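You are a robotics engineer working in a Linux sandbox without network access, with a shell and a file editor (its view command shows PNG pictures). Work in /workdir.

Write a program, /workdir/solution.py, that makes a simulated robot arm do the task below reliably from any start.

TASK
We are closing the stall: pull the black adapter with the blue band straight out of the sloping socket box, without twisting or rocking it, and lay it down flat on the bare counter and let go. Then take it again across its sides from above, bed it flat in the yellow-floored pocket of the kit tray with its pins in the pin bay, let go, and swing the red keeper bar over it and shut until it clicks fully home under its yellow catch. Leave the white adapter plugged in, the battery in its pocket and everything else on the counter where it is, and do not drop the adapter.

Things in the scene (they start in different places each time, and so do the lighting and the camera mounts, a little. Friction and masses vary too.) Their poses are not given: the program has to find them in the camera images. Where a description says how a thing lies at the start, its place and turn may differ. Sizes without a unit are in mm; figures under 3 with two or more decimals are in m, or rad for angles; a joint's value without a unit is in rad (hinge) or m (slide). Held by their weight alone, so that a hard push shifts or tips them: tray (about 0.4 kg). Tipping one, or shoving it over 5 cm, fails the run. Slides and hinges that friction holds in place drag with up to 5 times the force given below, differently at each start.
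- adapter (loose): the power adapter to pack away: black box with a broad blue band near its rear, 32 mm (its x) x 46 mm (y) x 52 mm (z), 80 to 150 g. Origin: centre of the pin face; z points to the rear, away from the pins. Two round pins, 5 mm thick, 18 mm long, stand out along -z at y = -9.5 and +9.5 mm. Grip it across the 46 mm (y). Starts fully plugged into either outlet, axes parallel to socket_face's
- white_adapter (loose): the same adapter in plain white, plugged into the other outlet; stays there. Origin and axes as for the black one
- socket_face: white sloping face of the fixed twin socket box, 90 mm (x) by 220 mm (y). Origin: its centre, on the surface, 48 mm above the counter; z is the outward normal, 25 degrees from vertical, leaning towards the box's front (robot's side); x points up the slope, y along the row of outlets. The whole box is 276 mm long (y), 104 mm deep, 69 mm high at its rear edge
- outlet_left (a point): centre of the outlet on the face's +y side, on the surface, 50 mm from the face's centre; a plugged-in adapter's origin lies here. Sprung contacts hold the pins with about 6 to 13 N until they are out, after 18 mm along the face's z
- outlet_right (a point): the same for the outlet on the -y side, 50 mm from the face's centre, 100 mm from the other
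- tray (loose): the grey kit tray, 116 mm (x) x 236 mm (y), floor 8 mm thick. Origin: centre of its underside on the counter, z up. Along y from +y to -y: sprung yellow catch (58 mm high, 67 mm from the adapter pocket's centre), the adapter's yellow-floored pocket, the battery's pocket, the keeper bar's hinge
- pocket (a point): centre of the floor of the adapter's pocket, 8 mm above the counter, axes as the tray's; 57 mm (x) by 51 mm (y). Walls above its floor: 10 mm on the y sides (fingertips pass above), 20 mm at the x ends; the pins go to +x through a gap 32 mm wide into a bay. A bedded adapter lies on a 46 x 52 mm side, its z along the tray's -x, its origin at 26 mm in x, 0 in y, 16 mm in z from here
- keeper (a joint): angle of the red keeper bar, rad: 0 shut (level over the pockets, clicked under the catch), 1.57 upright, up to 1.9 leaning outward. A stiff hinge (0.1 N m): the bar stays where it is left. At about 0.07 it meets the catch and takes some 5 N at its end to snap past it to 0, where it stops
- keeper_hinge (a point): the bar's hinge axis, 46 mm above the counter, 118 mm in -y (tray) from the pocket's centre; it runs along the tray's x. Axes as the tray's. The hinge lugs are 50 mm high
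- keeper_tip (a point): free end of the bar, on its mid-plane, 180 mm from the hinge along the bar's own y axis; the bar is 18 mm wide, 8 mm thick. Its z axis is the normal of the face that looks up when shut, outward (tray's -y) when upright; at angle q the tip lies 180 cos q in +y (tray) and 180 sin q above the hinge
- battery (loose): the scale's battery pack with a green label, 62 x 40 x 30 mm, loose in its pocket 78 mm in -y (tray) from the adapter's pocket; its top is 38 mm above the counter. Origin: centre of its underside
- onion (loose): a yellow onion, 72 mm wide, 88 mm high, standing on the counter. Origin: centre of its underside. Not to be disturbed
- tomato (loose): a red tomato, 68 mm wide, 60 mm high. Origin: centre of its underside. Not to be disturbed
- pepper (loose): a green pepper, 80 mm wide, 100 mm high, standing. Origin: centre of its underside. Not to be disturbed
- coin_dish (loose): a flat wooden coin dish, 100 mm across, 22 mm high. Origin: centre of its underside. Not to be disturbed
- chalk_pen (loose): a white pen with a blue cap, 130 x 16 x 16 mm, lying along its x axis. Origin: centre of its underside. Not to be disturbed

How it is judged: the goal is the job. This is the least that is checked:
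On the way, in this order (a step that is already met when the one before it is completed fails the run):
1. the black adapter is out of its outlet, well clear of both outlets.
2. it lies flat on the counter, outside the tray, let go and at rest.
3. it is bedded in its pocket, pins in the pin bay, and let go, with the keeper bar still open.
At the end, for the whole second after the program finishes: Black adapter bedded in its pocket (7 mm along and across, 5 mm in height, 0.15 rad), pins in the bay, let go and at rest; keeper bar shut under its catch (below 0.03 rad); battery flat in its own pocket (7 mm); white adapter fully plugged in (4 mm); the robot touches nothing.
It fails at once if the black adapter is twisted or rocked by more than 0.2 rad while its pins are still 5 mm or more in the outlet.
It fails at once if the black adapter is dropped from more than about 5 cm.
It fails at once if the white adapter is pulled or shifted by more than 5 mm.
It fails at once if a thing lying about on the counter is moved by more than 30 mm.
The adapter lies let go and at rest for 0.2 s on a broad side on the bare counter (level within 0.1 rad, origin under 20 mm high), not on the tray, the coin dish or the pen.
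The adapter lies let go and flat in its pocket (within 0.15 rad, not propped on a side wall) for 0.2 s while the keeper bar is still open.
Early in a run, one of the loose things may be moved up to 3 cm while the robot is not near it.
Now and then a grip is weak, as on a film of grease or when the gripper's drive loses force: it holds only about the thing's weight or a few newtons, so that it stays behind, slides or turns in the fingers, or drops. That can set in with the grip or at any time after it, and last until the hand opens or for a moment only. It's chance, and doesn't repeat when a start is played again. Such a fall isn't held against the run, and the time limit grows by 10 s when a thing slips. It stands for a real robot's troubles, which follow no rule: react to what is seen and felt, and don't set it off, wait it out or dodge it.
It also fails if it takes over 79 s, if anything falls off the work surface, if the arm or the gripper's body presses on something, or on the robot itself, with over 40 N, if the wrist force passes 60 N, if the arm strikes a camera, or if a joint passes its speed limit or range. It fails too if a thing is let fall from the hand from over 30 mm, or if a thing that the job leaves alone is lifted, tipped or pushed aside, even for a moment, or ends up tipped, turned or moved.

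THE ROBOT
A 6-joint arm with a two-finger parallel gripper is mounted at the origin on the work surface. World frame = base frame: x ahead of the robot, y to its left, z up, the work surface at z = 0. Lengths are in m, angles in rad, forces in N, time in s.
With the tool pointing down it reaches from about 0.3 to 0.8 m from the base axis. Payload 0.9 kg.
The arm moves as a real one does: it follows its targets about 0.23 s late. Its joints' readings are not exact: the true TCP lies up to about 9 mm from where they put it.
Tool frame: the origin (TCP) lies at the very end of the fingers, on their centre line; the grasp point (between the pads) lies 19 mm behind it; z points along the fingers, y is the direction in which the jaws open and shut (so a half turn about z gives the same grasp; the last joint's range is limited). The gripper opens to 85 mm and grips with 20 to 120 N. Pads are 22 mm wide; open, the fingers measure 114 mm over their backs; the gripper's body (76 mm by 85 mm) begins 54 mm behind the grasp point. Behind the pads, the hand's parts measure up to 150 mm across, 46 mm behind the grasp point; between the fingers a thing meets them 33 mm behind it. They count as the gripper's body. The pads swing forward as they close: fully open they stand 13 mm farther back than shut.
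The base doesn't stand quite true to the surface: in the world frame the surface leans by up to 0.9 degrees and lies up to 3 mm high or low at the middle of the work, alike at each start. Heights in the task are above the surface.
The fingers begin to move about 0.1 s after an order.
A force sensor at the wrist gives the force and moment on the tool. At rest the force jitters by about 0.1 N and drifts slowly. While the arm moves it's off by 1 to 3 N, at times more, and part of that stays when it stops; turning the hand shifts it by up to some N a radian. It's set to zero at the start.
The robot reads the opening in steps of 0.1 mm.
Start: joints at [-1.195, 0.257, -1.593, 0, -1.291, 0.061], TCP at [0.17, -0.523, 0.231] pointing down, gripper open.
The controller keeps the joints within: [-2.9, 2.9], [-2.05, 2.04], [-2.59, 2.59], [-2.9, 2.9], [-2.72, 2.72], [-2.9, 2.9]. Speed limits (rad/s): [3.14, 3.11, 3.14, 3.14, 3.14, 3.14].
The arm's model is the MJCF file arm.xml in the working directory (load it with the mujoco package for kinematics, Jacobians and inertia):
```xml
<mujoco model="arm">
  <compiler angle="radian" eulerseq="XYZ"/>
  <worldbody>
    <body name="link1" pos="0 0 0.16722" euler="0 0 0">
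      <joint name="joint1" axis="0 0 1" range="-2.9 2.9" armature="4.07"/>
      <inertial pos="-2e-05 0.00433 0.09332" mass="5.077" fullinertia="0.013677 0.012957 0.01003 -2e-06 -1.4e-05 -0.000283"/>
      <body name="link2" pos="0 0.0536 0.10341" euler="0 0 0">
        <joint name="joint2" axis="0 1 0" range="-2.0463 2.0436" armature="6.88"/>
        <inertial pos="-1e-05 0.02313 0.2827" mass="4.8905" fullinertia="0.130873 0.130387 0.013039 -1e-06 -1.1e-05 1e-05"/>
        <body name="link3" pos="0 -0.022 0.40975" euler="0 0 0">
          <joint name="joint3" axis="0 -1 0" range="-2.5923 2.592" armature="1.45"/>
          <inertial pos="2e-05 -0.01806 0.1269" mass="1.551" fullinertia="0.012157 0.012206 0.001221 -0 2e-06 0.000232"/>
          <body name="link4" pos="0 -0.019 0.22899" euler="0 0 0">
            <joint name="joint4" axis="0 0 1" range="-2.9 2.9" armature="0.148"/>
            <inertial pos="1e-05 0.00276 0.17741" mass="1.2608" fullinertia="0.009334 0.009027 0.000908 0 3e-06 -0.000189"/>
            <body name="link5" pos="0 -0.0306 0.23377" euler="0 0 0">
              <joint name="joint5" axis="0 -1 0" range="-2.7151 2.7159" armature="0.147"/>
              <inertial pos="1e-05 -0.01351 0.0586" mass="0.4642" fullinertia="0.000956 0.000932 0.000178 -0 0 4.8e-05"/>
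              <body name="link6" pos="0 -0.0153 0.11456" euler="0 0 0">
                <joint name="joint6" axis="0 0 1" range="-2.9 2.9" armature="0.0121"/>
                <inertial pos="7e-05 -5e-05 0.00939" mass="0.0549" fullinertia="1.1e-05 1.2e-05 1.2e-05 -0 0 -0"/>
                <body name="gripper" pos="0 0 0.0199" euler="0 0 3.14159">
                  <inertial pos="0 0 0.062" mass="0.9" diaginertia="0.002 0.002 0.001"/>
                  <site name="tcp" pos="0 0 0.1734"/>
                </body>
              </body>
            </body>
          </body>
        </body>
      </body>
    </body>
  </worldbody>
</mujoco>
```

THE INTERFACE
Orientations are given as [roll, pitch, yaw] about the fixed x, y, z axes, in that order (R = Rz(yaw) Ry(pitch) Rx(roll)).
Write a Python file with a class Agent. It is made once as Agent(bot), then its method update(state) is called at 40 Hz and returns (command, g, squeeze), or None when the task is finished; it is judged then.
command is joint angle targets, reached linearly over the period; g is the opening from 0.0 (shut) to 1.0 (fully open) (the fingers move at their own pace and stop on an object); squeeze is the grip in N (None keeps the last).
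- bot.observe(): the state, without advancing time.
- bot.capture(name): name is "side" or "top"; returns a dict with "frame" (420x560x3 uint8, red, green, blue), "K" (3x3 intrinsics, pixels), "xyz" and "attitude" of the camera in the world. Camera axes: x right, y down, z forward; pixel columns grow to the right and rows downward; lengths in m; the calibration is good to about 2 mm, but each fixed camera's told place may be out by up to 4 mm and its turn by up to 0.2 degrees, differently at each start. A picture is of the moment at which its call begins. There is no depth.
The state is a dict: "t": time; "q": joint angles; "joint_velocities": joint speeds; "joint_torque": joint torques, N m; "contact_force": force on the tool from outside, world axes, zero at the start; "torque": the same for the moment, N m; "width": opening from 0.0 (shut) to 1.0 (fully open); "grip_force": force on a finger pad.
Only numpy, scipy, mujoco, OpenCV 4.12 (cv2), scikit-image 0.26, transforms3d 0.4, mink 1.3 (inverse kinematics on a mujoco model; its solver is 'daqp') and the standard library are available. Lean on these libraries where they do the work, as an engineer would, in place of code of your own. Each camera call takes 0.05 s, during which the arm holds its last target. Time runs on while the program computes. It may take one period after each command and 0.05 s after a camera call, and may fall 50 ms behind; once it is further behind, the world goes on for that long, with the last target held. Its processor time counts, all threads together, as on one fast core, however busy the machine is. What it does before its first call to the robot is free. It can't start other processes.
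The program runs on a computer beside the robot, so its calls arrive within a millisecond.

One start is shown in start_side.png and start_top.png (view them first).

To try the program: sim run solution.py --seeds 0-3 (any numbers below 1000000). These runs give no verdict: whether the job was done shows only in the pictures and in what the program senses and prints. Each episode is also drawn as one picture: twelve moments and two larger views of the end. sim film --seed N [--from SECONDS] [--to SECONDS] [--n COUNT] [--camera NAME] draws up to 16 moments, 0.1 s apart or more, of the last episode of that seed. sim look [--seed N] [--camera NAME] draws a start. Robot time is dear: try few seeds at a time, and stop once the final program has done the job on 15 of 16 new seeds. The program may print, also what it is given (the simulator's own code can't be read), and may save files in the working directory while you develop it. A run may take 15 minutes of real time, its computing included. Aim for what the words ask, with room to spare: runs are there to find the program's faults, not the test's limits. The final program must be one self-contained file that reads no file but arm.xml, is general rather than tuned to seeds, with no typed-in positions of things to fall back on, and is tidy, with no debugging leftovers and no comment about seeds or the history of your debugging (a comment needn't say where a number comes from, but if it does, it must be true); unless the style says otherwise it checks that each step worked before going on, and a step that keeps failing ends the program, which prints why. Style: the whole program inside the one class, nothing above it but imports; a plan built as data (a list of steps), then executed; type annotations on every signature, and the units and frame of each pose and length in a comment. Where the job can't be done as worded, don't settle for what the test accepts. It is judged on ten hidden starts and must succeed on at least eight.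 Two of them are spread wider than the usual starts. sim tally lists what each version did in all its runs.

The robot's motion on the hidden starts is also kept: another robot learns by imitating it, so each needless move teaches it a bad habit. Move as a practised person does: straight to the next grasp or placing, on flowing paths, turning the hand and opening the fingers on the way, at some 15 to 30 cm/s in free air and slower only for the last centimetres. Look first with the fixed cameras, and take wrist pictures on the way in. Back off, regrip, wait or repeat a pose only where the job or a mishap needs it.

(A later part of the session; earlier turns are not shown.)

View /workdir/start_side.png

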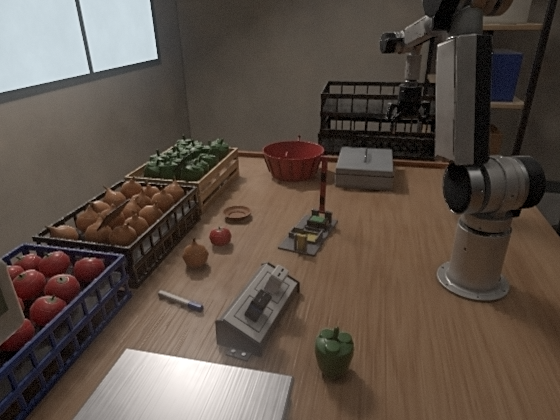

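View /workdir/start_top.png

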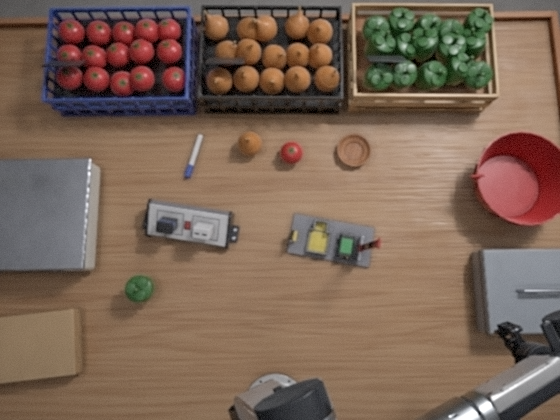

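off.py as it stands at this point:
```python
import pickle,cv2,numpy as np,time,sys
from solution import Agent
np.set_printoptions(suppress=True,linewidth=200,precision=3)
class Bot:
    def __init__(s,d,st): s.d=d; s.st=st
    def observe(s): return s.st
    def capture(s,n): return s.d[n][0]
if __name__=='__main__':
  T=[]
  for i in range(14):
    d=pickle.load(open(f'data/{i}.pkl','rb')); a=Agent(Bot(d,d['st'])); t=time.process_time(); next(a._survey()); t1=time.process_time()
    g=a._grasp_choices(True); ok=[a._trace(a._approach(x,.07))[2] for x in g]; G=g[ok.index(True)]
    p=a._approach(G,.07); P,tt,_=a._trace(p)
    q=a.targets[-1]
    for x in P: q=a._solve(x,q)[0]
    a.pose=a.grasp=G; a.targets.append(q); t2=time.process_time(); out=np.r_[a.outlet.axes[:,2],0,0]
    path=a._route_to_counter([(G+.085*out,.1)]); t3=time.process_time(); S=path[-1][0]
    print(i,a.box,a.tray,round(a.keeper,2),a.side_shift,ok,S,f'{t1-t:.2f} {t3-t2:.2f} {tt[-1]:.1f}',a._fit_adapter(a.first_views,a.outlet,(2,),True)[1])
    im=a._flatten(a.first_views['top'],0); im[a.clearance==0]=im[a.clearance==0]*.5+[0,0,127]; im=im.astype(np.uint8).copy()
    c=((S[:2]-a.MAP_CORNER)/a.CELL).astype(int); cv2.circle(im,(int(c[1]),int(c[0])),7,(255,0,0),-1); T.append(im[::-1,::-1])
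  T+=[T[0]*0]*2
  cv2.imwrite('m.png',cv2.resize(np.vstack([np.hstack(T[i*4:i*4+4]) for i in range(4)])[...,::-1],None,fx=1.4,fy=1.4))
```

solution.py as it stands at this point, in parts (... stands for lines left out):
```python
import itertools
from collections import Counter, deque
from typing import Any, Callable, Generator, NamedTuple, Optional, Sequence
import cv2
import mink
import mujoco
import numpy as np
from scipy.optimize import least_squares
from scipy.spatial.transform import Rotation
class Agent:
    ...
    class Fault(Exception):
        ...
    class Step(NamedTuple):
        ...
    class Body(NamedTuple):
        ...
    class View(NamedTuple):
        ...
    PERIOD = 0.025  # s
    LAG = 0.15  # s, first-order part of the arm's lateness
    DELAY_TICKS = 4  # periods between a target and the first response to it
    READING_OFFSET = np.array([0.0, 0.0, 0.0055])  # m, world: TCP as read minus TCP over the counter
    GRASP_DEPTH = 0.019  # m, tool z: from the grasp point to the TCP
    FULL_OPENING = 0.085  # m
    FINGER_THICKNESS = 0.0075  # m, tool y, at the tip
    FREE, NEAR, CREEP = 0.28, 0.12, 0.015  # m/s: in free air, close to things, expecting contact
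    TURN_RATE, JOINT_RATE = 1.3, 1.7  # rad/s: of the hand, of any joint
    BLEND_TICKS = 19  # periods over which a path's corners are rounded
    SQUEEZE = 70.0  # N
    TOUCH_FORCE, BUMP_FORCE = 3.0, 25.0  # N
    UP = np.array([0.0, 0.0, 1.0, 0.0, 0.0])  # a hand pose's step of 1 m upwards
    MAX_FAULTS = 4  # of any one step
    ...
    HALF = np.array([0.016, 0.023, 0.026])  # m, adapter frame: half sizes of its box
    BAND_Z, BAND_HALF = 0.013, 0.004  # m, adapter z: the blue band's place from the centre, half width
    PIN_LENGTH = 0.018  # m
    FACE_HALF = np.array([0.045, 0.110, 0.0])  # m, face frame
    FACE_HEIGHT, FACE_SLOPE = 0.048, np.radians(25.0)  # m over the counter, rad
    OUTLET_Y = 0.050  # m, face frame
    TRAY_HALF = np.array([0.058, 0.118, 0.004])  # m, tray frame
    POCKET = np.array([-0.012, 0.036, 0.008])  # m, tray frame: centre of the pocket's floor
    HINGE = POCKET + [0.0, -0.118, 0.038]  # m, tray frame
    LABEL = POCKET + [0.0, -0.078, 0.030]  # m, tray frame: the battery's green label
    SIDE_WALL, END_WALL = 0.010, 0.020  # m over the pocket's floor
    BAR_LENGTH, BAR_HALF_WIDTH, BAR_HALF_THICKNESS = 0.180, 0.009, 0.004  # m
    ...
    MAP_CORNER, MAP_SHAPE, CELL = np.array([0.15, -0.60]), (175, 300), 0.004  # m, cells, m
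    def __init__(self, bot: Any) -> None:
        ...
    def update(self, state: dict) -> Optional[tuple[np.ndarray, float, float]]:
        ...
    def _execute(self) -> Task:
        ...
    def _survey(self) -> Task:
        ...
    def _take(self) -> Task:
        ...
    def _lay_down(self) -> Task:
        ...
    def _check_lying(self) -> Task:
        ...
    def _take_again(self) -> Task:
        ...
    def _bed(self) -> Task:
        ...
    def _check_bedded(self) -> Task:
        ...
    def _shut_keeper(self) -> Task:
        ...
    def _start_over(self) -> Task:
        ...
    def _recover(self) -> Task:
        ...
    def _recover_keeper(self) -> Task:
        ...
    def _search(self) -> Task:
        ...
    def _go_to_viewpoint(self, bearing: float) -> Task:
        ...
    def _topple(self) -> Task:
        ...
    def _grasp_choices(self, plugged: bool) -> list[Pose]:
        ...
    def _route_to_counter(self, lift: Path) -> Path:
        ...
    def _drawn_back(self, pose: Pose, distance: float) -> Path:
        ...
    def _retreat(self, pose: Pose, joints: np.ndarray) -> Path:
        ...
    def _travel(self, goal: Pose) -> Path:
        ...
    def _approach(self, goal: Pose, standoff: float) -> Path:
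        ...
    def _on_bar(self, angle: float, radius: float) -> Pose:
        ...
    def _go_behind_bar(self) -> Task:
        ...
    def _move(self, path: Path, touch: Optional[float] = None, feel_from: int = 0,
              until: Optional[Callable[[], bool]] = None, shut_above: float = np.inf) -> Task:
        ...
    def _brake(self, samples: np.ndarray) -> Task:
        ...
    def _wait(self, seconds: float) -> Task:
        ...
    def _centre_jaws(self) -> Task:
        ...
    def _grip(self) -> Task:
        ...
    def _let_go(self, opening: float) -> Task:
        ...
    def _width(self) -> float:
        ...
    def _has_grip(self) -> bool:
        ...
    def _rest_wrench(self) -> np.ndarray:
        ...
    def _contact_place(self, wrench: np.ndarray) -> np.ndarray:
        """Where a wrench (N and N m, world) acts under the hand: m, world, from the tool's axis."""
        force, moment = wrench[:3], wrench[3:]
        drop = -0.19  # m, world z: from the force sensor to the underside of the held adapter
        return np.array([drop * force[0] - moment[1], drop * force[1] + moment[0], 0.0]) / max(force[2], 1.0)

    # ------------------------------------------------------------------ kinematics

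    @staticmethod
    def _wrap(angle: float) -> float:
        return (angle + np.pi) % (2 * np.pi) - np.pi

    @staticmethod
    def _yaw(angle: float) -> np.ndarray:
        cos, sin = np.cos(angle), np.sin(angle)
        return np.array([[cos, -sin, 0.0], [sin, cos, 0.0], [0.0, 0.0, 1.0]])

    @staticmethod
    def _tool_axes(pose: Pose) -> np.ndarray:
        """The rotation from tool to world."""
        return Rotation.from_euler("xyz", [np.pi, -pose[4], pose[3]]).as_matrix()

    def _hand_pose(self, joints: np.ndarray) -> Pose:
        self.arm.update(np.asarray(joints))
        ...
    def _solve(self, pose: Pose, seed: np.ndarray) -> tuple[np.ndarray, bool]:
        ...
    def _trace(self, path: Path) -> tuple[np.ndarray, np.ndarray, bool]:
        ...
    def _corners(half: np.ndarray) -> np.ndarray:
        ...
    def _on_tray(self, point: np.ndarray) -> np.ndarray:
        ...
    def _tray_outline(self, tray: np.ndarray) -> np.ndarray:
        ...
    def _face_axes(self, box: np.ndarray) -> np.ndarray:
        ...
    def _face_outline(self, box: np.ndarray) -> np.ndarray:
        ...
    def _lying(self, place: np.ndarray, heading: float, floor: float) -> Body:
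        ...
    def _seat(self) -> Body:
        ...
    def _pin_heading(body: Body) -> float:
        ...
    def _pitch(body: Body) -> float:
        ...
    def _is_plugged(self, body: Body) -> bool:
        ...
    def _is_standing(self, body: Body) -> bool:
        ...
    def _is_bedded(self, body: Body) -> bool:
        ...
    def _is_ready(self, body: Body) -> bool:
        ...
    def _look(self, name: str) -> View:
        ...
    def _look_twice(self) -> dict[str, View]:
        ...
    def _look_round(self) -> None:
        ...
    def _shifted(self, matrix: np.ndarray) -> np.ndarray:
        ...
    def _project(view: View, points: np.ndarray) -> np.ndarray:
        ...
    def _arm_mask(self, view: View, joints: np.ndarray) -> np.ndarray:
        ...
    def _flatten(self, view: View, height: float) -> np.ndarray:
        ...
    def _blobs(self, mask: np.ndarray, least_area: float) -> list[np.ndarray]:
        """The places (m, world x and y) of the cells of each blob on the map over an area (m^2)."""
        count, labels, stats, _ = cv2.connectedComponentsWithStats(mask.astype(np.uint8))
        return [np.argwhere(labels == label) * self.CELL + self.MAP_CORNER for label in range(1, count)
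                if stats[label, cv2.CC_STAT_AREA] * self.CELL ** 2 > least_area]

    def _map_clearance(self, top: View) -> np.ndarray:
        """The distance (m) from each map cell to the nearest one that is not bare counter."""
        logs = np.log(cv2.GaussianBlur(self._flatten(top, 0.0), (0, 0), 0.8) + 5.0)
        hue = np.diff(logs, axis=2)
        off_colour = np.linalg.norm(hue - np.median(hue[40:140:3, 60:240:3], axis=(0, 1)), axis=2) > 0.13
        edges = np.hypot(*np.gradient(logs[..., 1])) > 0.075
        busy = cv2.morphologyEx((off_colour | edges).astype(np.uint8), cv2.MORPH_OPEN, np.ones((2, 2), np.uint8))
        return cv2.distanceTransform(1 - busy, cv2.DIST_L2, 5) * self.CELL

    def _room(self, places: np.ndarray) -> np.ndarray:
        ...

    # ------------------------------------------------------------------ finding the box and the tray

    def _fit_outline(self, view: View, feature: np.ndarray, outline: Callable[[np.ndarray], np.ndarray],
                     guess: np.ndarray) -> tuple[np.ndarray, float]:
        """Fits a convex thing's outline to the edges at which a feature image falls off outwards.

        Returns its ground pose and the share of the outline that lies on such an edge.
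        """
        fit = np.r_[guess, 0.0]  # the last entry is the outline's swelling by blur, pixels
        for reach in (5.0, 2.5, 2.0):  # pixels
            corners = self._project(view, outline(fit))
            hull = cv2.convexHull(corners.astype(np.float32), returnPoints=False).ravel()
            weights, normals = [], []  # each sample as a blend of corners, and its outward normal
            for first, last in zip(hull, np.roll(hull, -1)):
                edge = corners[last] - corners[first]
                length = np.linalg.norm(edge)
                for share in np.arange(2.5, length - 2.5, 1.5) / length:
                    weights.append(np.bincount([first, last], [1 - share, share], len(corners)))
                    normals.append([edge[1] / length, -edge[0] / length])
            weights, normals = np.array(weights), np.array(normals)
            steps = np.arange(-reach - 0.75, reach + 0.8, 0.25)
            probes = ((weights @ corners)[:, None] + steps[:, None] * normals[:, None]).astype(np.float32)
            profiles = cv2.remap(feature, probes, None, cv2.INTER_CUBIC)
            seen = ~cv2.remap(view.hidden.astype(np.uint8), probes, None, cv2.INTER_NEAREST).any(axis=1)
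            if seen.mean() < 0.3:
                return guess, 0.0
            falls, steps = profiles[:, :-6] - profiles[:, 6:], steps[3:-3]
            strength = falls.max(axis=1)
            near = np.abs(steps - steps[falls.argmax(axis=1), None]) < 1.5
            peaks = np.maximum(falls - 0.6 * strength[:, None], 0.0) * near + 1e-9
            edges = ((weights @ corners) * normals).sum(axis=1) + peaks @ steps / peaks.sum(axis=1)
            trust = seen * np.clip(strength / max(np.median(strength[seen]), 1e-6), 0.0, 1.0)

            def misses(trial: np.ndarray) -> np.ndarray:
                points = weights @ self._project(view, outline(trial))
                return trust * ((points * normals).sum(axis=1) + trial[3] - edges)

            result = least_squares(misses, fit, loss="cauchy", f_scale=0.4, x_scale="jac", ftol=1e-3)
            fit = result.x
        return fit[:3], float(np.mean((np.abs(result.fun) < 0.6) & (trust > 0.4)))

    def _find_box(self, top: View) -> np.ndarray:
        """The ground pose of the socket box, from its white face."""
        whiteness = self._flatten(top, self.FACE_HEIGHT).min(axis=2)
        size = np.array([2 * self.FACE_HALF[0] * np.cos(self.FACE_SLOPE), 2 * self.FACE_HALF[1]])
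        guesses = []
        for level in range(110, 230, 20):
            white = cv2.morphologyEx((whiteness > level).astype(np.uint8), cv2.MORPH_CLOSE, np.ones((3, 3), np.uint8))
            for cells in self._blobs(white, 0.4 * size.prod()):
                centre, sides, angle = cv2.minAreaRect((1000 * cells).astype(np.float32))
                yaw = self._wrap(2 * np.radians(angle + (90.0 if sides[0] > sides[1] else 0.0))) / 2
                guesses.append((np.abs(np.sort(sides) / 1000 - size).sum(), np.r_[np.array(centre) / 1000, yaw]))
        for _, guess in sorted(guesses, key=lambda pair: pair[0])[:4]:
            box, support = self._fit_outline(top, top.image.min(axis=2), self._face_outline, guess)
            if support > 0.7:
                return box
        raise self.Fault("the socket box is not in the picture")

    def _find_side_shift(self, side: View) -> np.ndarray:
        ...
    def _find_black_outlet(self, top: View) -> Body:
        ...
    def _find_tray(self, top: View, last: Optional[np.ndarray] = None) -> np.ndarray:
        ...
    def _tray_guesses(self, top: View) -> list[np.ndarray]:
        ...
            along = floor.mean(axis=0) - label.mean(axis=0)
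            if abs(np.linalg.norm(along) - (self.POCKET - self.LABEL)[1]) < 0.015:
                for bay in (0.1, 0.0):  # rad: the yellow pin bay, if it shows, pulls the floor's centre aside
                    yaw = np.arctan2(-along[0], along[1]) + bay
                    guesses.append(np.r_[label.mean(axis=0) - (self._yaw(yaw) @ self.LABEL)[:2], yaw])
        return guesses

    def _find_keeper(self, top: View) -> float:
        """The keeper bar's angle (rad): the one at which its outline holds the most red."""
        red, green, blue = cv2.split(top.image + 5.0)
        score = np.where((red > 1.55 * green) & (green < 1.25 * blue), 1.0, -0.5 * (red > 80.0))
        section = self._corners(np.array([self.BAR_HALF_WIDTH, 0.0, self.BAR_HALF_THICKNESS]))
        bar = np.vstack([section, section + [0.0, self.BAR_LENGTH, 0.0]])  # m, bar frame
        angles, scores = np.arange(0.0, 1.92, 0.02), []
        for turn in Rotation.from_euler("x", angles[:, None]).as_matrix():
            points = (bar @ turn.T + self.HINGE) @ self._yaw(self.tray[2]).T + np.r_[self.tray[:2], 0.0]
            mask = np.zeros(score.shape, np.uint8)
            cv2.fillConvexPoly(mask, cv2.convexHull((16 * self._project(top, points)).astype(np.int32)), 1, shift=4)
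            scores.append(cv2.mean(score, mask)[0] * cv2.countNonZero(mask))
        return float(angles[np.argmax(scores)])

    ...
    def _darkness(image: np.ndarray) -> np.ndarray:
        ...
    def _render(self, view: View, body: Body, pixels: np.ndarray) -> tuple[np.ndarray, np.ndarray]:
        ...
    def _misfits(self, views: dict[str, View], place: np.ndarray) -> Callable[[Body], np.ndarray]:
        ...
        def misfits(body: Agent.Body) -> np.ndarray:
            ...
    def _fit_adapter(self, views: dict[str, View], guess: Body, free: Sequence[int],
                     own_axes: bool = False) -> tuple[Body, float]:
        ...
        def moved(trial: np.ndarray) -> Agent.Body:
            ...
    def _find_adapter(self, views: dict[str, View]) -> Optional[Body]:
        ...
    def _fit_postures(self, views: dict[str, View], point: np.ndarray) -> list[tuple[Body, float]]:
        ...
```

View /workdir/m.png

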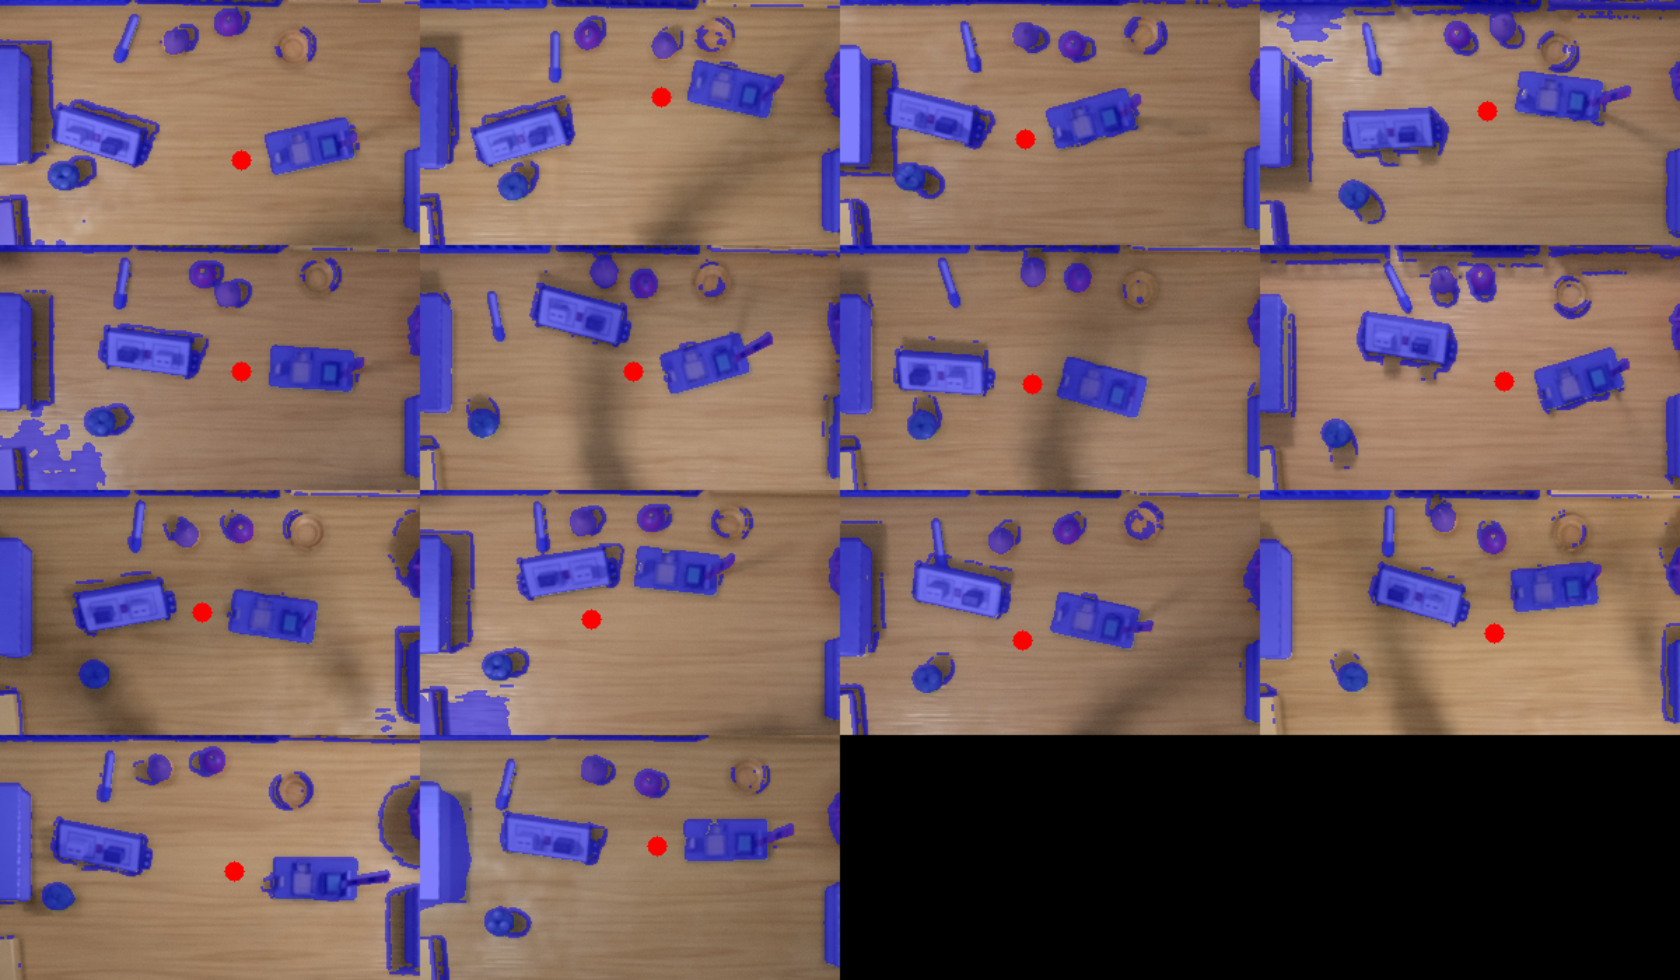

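```bash
cd /workdir; cat > ov.py <<'E'
from off import *
from scipy.spatial.transform import Rotation
def crop(a,v,c,polys,r=(60,45),k=3):
    u=a._project(v,c).astype(int); im=cv2.getRectSubPix(v.image.astype(np.uint8),(2*r[0]+1,2*r[1]+1),u.astype(float).tolist())
    im=cv2.resize(im,None,fx=k,fy=k,interpolation=cv2.INTER_CUBIC)
    for P in polys:
        p=((a._project(v,P)-u+r+.5)*k-.5); cv2.polylines(im,[cv2.convexHull((p*16).astype(np.int32))],True,(0,255,255),1,cv2.LINE_AA,4)
    return im
def bar(a):
    s=a._corners(np.array([.009,0,.004])); b=np.vstack([s,s+[0,.18,0]])
    return np.array([a._on_tray(p) for p in b@Rotation.from_euler('x',a.keeper).as_matrix().T+a.HINGE])
if __name__=='__main__':
  R=[]
  for i in map(int,sys.argv[1:]):
    d=pickle.load(open(f'data/{i}.pkl','rb')); a=Agent(Bot(d,d['st'])); next(a._survey()); t,s=a.first_views.values()
    h=a._on_tray(a.HINGE+[0,0,.05])
    R.append(np.hstack([crop(a,t,np.r_[a.box[:2],.05],[a._face_outline(a.box)]),crop(a,t,h,[bar(a),a._tray_outline(a.tray)]),crop(a,s,h,[bar(a),a._tray_outline(a.tray)]),crop(a,t,h,[])]))
    print(i,a.keeper)
  cv2.imwrite('m.png',np.vstack(R)[...,::-1])
E
python ov.py 0 1 8 12 6
```

View /workdir/m.png

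```text
0 1.3
1 1.54
8 1.28
12 1.32
6 1.44
```

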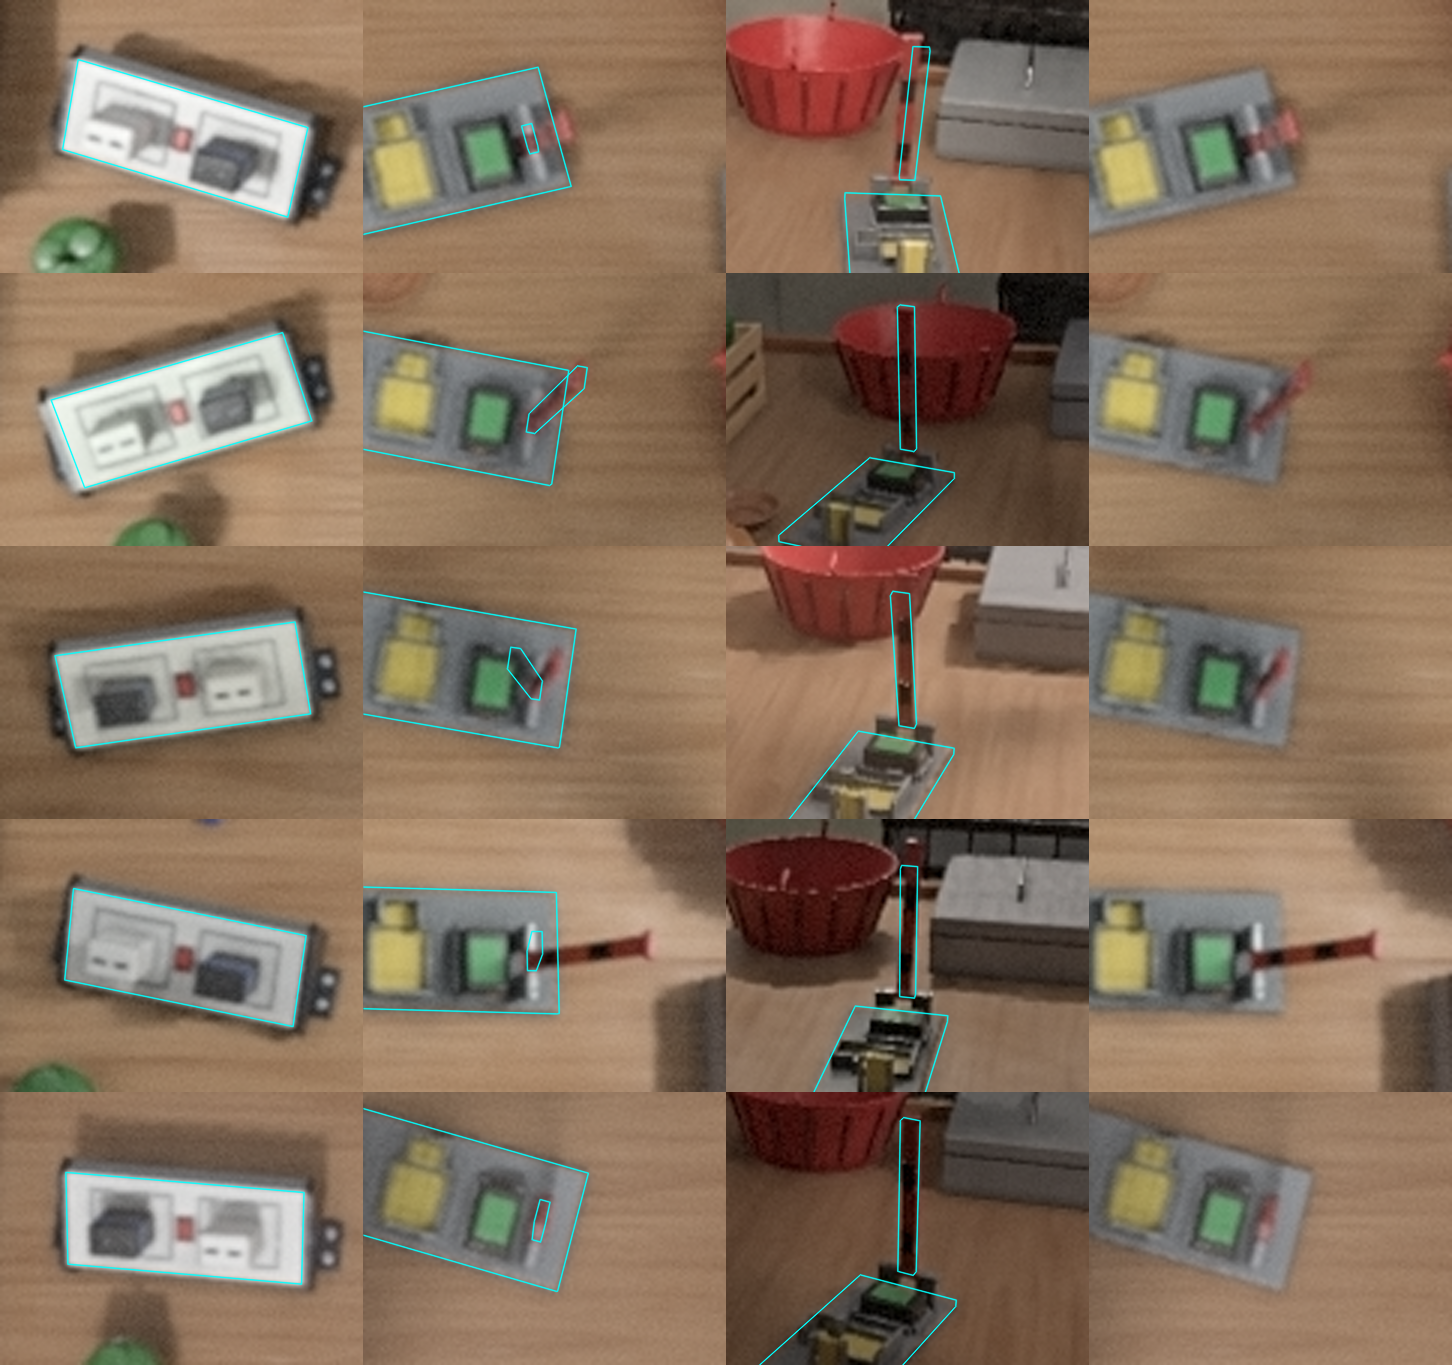

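```bash
cd /workdir; python - <<'E'
s=open('solution.py').read()
def rep(a,b):
    global s
    assert s.count(a)==1,(s.count(a),a); s=s.replace(a,b)
rep('''        red, green, blue = cv2.split(top.image + 5.0)
        score = np.where((red > 1.55 * green) & (green < 1.25 * blue), 1.0, -0.5 * (red > 80.0))
''','''        redness = self._redness(top.image)
        score = np.clip(redness - np.median(redness) - 0.035, -0.05, 0.12) * (top.image[..., 0] > 55.0)
''')
rep('''    def _find_keeper(''','''    @staticmethod
    def _redness(image: np.ndarray) -> np.ndarray:
        """About 0 on wood and on anything grey, 0.1 and more on red."""
        red, green, blue = cv2.split(image)
        return (red + blue - 2 * green) / (red + green + blue + 15.0)

    def _find_keeper(''')
rep('''        whiteness = self._flatten(top, self.FACE_HEIGHT).min(axis=2)
''','''        flat = self._flatten(top, self.FACE_HEIGHT)
        whiteness = flat.min(axis=2)
        red = (self._redness(flat) > 0.1) & (flat[..., 0] > flat[..., 2] + 25.0)
        switches = [cells.mean(axis=0) for cells in self._blobs(red, 0.0001)]
''')
rep('''                guesses.append((np.abs(np.sort(sides) / 1000 - size).sum(), np.r_[np.array(centre) / 1000, yaw]))
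        for _, guess in sorted(guesses, key=lambda pair: pair[0])[:4]:
            box, support = self._fit_outline(top, top.image.min(axis=2), self._face_outline, guess)
''','''                centre = np.array(centre) / 1000
                # The red switch marks the middle even where a glint joins on to the face.
                centre = next((place for place in switches if np.linalg.norm(place - centre) < 0.02), centre)
                guesses.append((np.abs(np.sort(sides) / 1000 - size).sum(), np.r_[centre, yaw]))
        for _, guess in sorted(guesses, key=lambda pair: pair[0])[:4]:
            box, support = self._fit_outline(top, top.image.min(axis=2), self._face_outline, guess, 2.5)
''')
rep('''                     guess: np.ndarray) -> tuple[np.ndarray, float]:''','''                     guess: np.ndarray, doubt: float = 5.0) -> tuple[np.ndarray, float]:''')
rep('''        Returns its ground pose and the share''','''        The guess may be out by doubt (pixels).
        Returns the ground pose and the share''')
rep("for reach in (5.0, 2.5, 2.0)","for reach in (doubt, 2.5, 2.0)")
rep('''        edges = np.hypot(*np.gradient(logs[..., 1])) > 0.075
        busy = cv2.morphologyEx((off_colour | edges).astype(np.uint8), cv2.MORPH_OPEN, np.ones((2, 2), np.uint8))
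''','''        # The wood's grain runs along the rows, so a change across them has to be stronger to count.
        down, along = np.gradient(logs[..., 1])
        busy = np.zeros(self.MAP_SHAPE, np.uint8)
        for cells in self._blobs(off_colour | (np.hypot(0.65 * down, along) > 0.036), 0.0001):
            busy[tuple(((cells - self.MAP_CORNER) / self.CELL).round().astype(int).T)] = 1
''')
rep('''        return [np.argwhere(labels == label) * self.CELL + self.MAP_CORNER for label in range(1, count)
                if stats[label, cv2.CC_STAT_AREA] * self.CELL ** 2 > least_area]''','''        return [np.argwhere(labels == label) * self.CELL + self.MAP_CORNER for label in range(1, count)
                if stats[label, cv2.CC_STAT_AREA] * self.CELL ** 2 > least_area]''')
open('solution.py','w').write(s)
E
python off.py; cp m.png m2.png; python ov.py 0 1 8 12 6
```

View /workdir/m.png

View /workdir/m2.png

```text
0 [ 0.449  0.306 -0.292] [ 0.427 -0.289  0.217] 1.48 [3.309 0.003] [True, True, True, True] [ 0.4   -0.09   0.012  0.217  0.397] 0.11 0.01 3.6 0.13428309467075253
1 [0.447 0.291 0.269] [ 0.588 -0.295 -0.217] 1.54 [-0.384 -1.83 ] [True, True, True, True] [ 0.55  -0.09   0.012 -0.217  0.397] 0.39 0.01 3.6 0.17264352132224361
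2 [ 0.503  0.324 -0.244] [ 0.506 -0.123  0.281] 1.64 [0.487 0.314] [True, True, True, True] [0.48  0.07  0.012 0.281 0.397] 0.10 0.08 3.7 0.13719842911090097
3 [0.466 0.215 0.048] [ 0.569 -0.259 -0.128] 1.86 [ 0.599 -0.692] [True, True, True, True] [ 0.55  -0.06   0.012 -0.128  0.397] 0.10 0.01 3.4 0.15706540908894276
4 [ 0.528  0.167 -0.132] [ 0.491 -0.294 -0.069] 1.54 [ 0.323 -0.689] [True, True, True, True] [ 0.49  -0.09   0.012 -0.069  0.397] 0.10 0.01 3.6 0.11029478451164845
5 [ 0.63   0.135 -0.255] [ 0.505 -0.219  0.277] 1.82 [-0.788  0.923] [True, True, True, True] [ 0.48  -0.01   0.012  0.277  0.397] 0.11 0.01 3.4 0.1295428393574242
6 [ 0.469  0.296 -0.073] [ 0.438 -0.153 -0.27 ] 1.44 [-0.907 -0.729] [True, True, True, True] [ 0.47   0.05   0.012 -0.27   0.397] 0.11 0.01 4.0 0.09552674996812502
7 [ 0.566  0.173 -0.163] [ 0.462 -0.315  0.299] 1.48 [-1.208 -0.198] [True, True, True, True] [ 0.45  -0.1    0.012  0.299  0.397] 0.40 0.01 3.4 0.14627924636631023
8 [0.503 0.235 0.172] [ 0.482 -0.185 -0.146] 1.48 [ 1.483 -0.404] [True, True, True, True] [ 0.39   0.1    0.012 -0.146  0.397] 0.11 0.07 3.8 0.214481864695691
9 [0.596 0.171 0.164] [ 0.613 -0.139 -0.113] 1.76 [1.433 1.892] [False, True, True, True] [ 0.47   0.11   0.012 -0.113  0.511] 0.12 0.15 3.7 0.12107672572473119
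10 [ 0.546  0.244 -0.213] [ 0.471 -0.133 -0.217] 1.78 [-0.722  2.694] [True, True, True, True] [ 0.4    0.07   0.012 -0.217  0.397] 0.13 0.01 3.6 0.26536000790045156
11 [ 0.535  0.138 -0.281] [ 0.566 -0.246  0.106] 1.5 [-2.545 -1.496] [True, True, True, True] [ 0.42  -0.11   0.012  0.106  0.397] 0.11 0.01 3.5 0.19092870933791256
12 [ 0.517  0.301 -0.194] [ 0.434 -0.303 -0.021] 1.84 [ 0.206 -0.764] [True, True, True, True] [ 0.47  -0.07   0.012 -0.021  0.397] 0.11 0.01 3.7 0.11161556111659807
13 [ 0.54   0.223 -0.142] [ 0.545 -0.279  0.012] 1.76 [ 2.489 -0.69 ] [True, True, True, True] [ 0.53  -0.08   0.012  0.012  0.397] 0.12 0.01 3.5 0.12206288391908734
0 1.48
1 1.54
8 1.48
12 1.84
6 1.44
```

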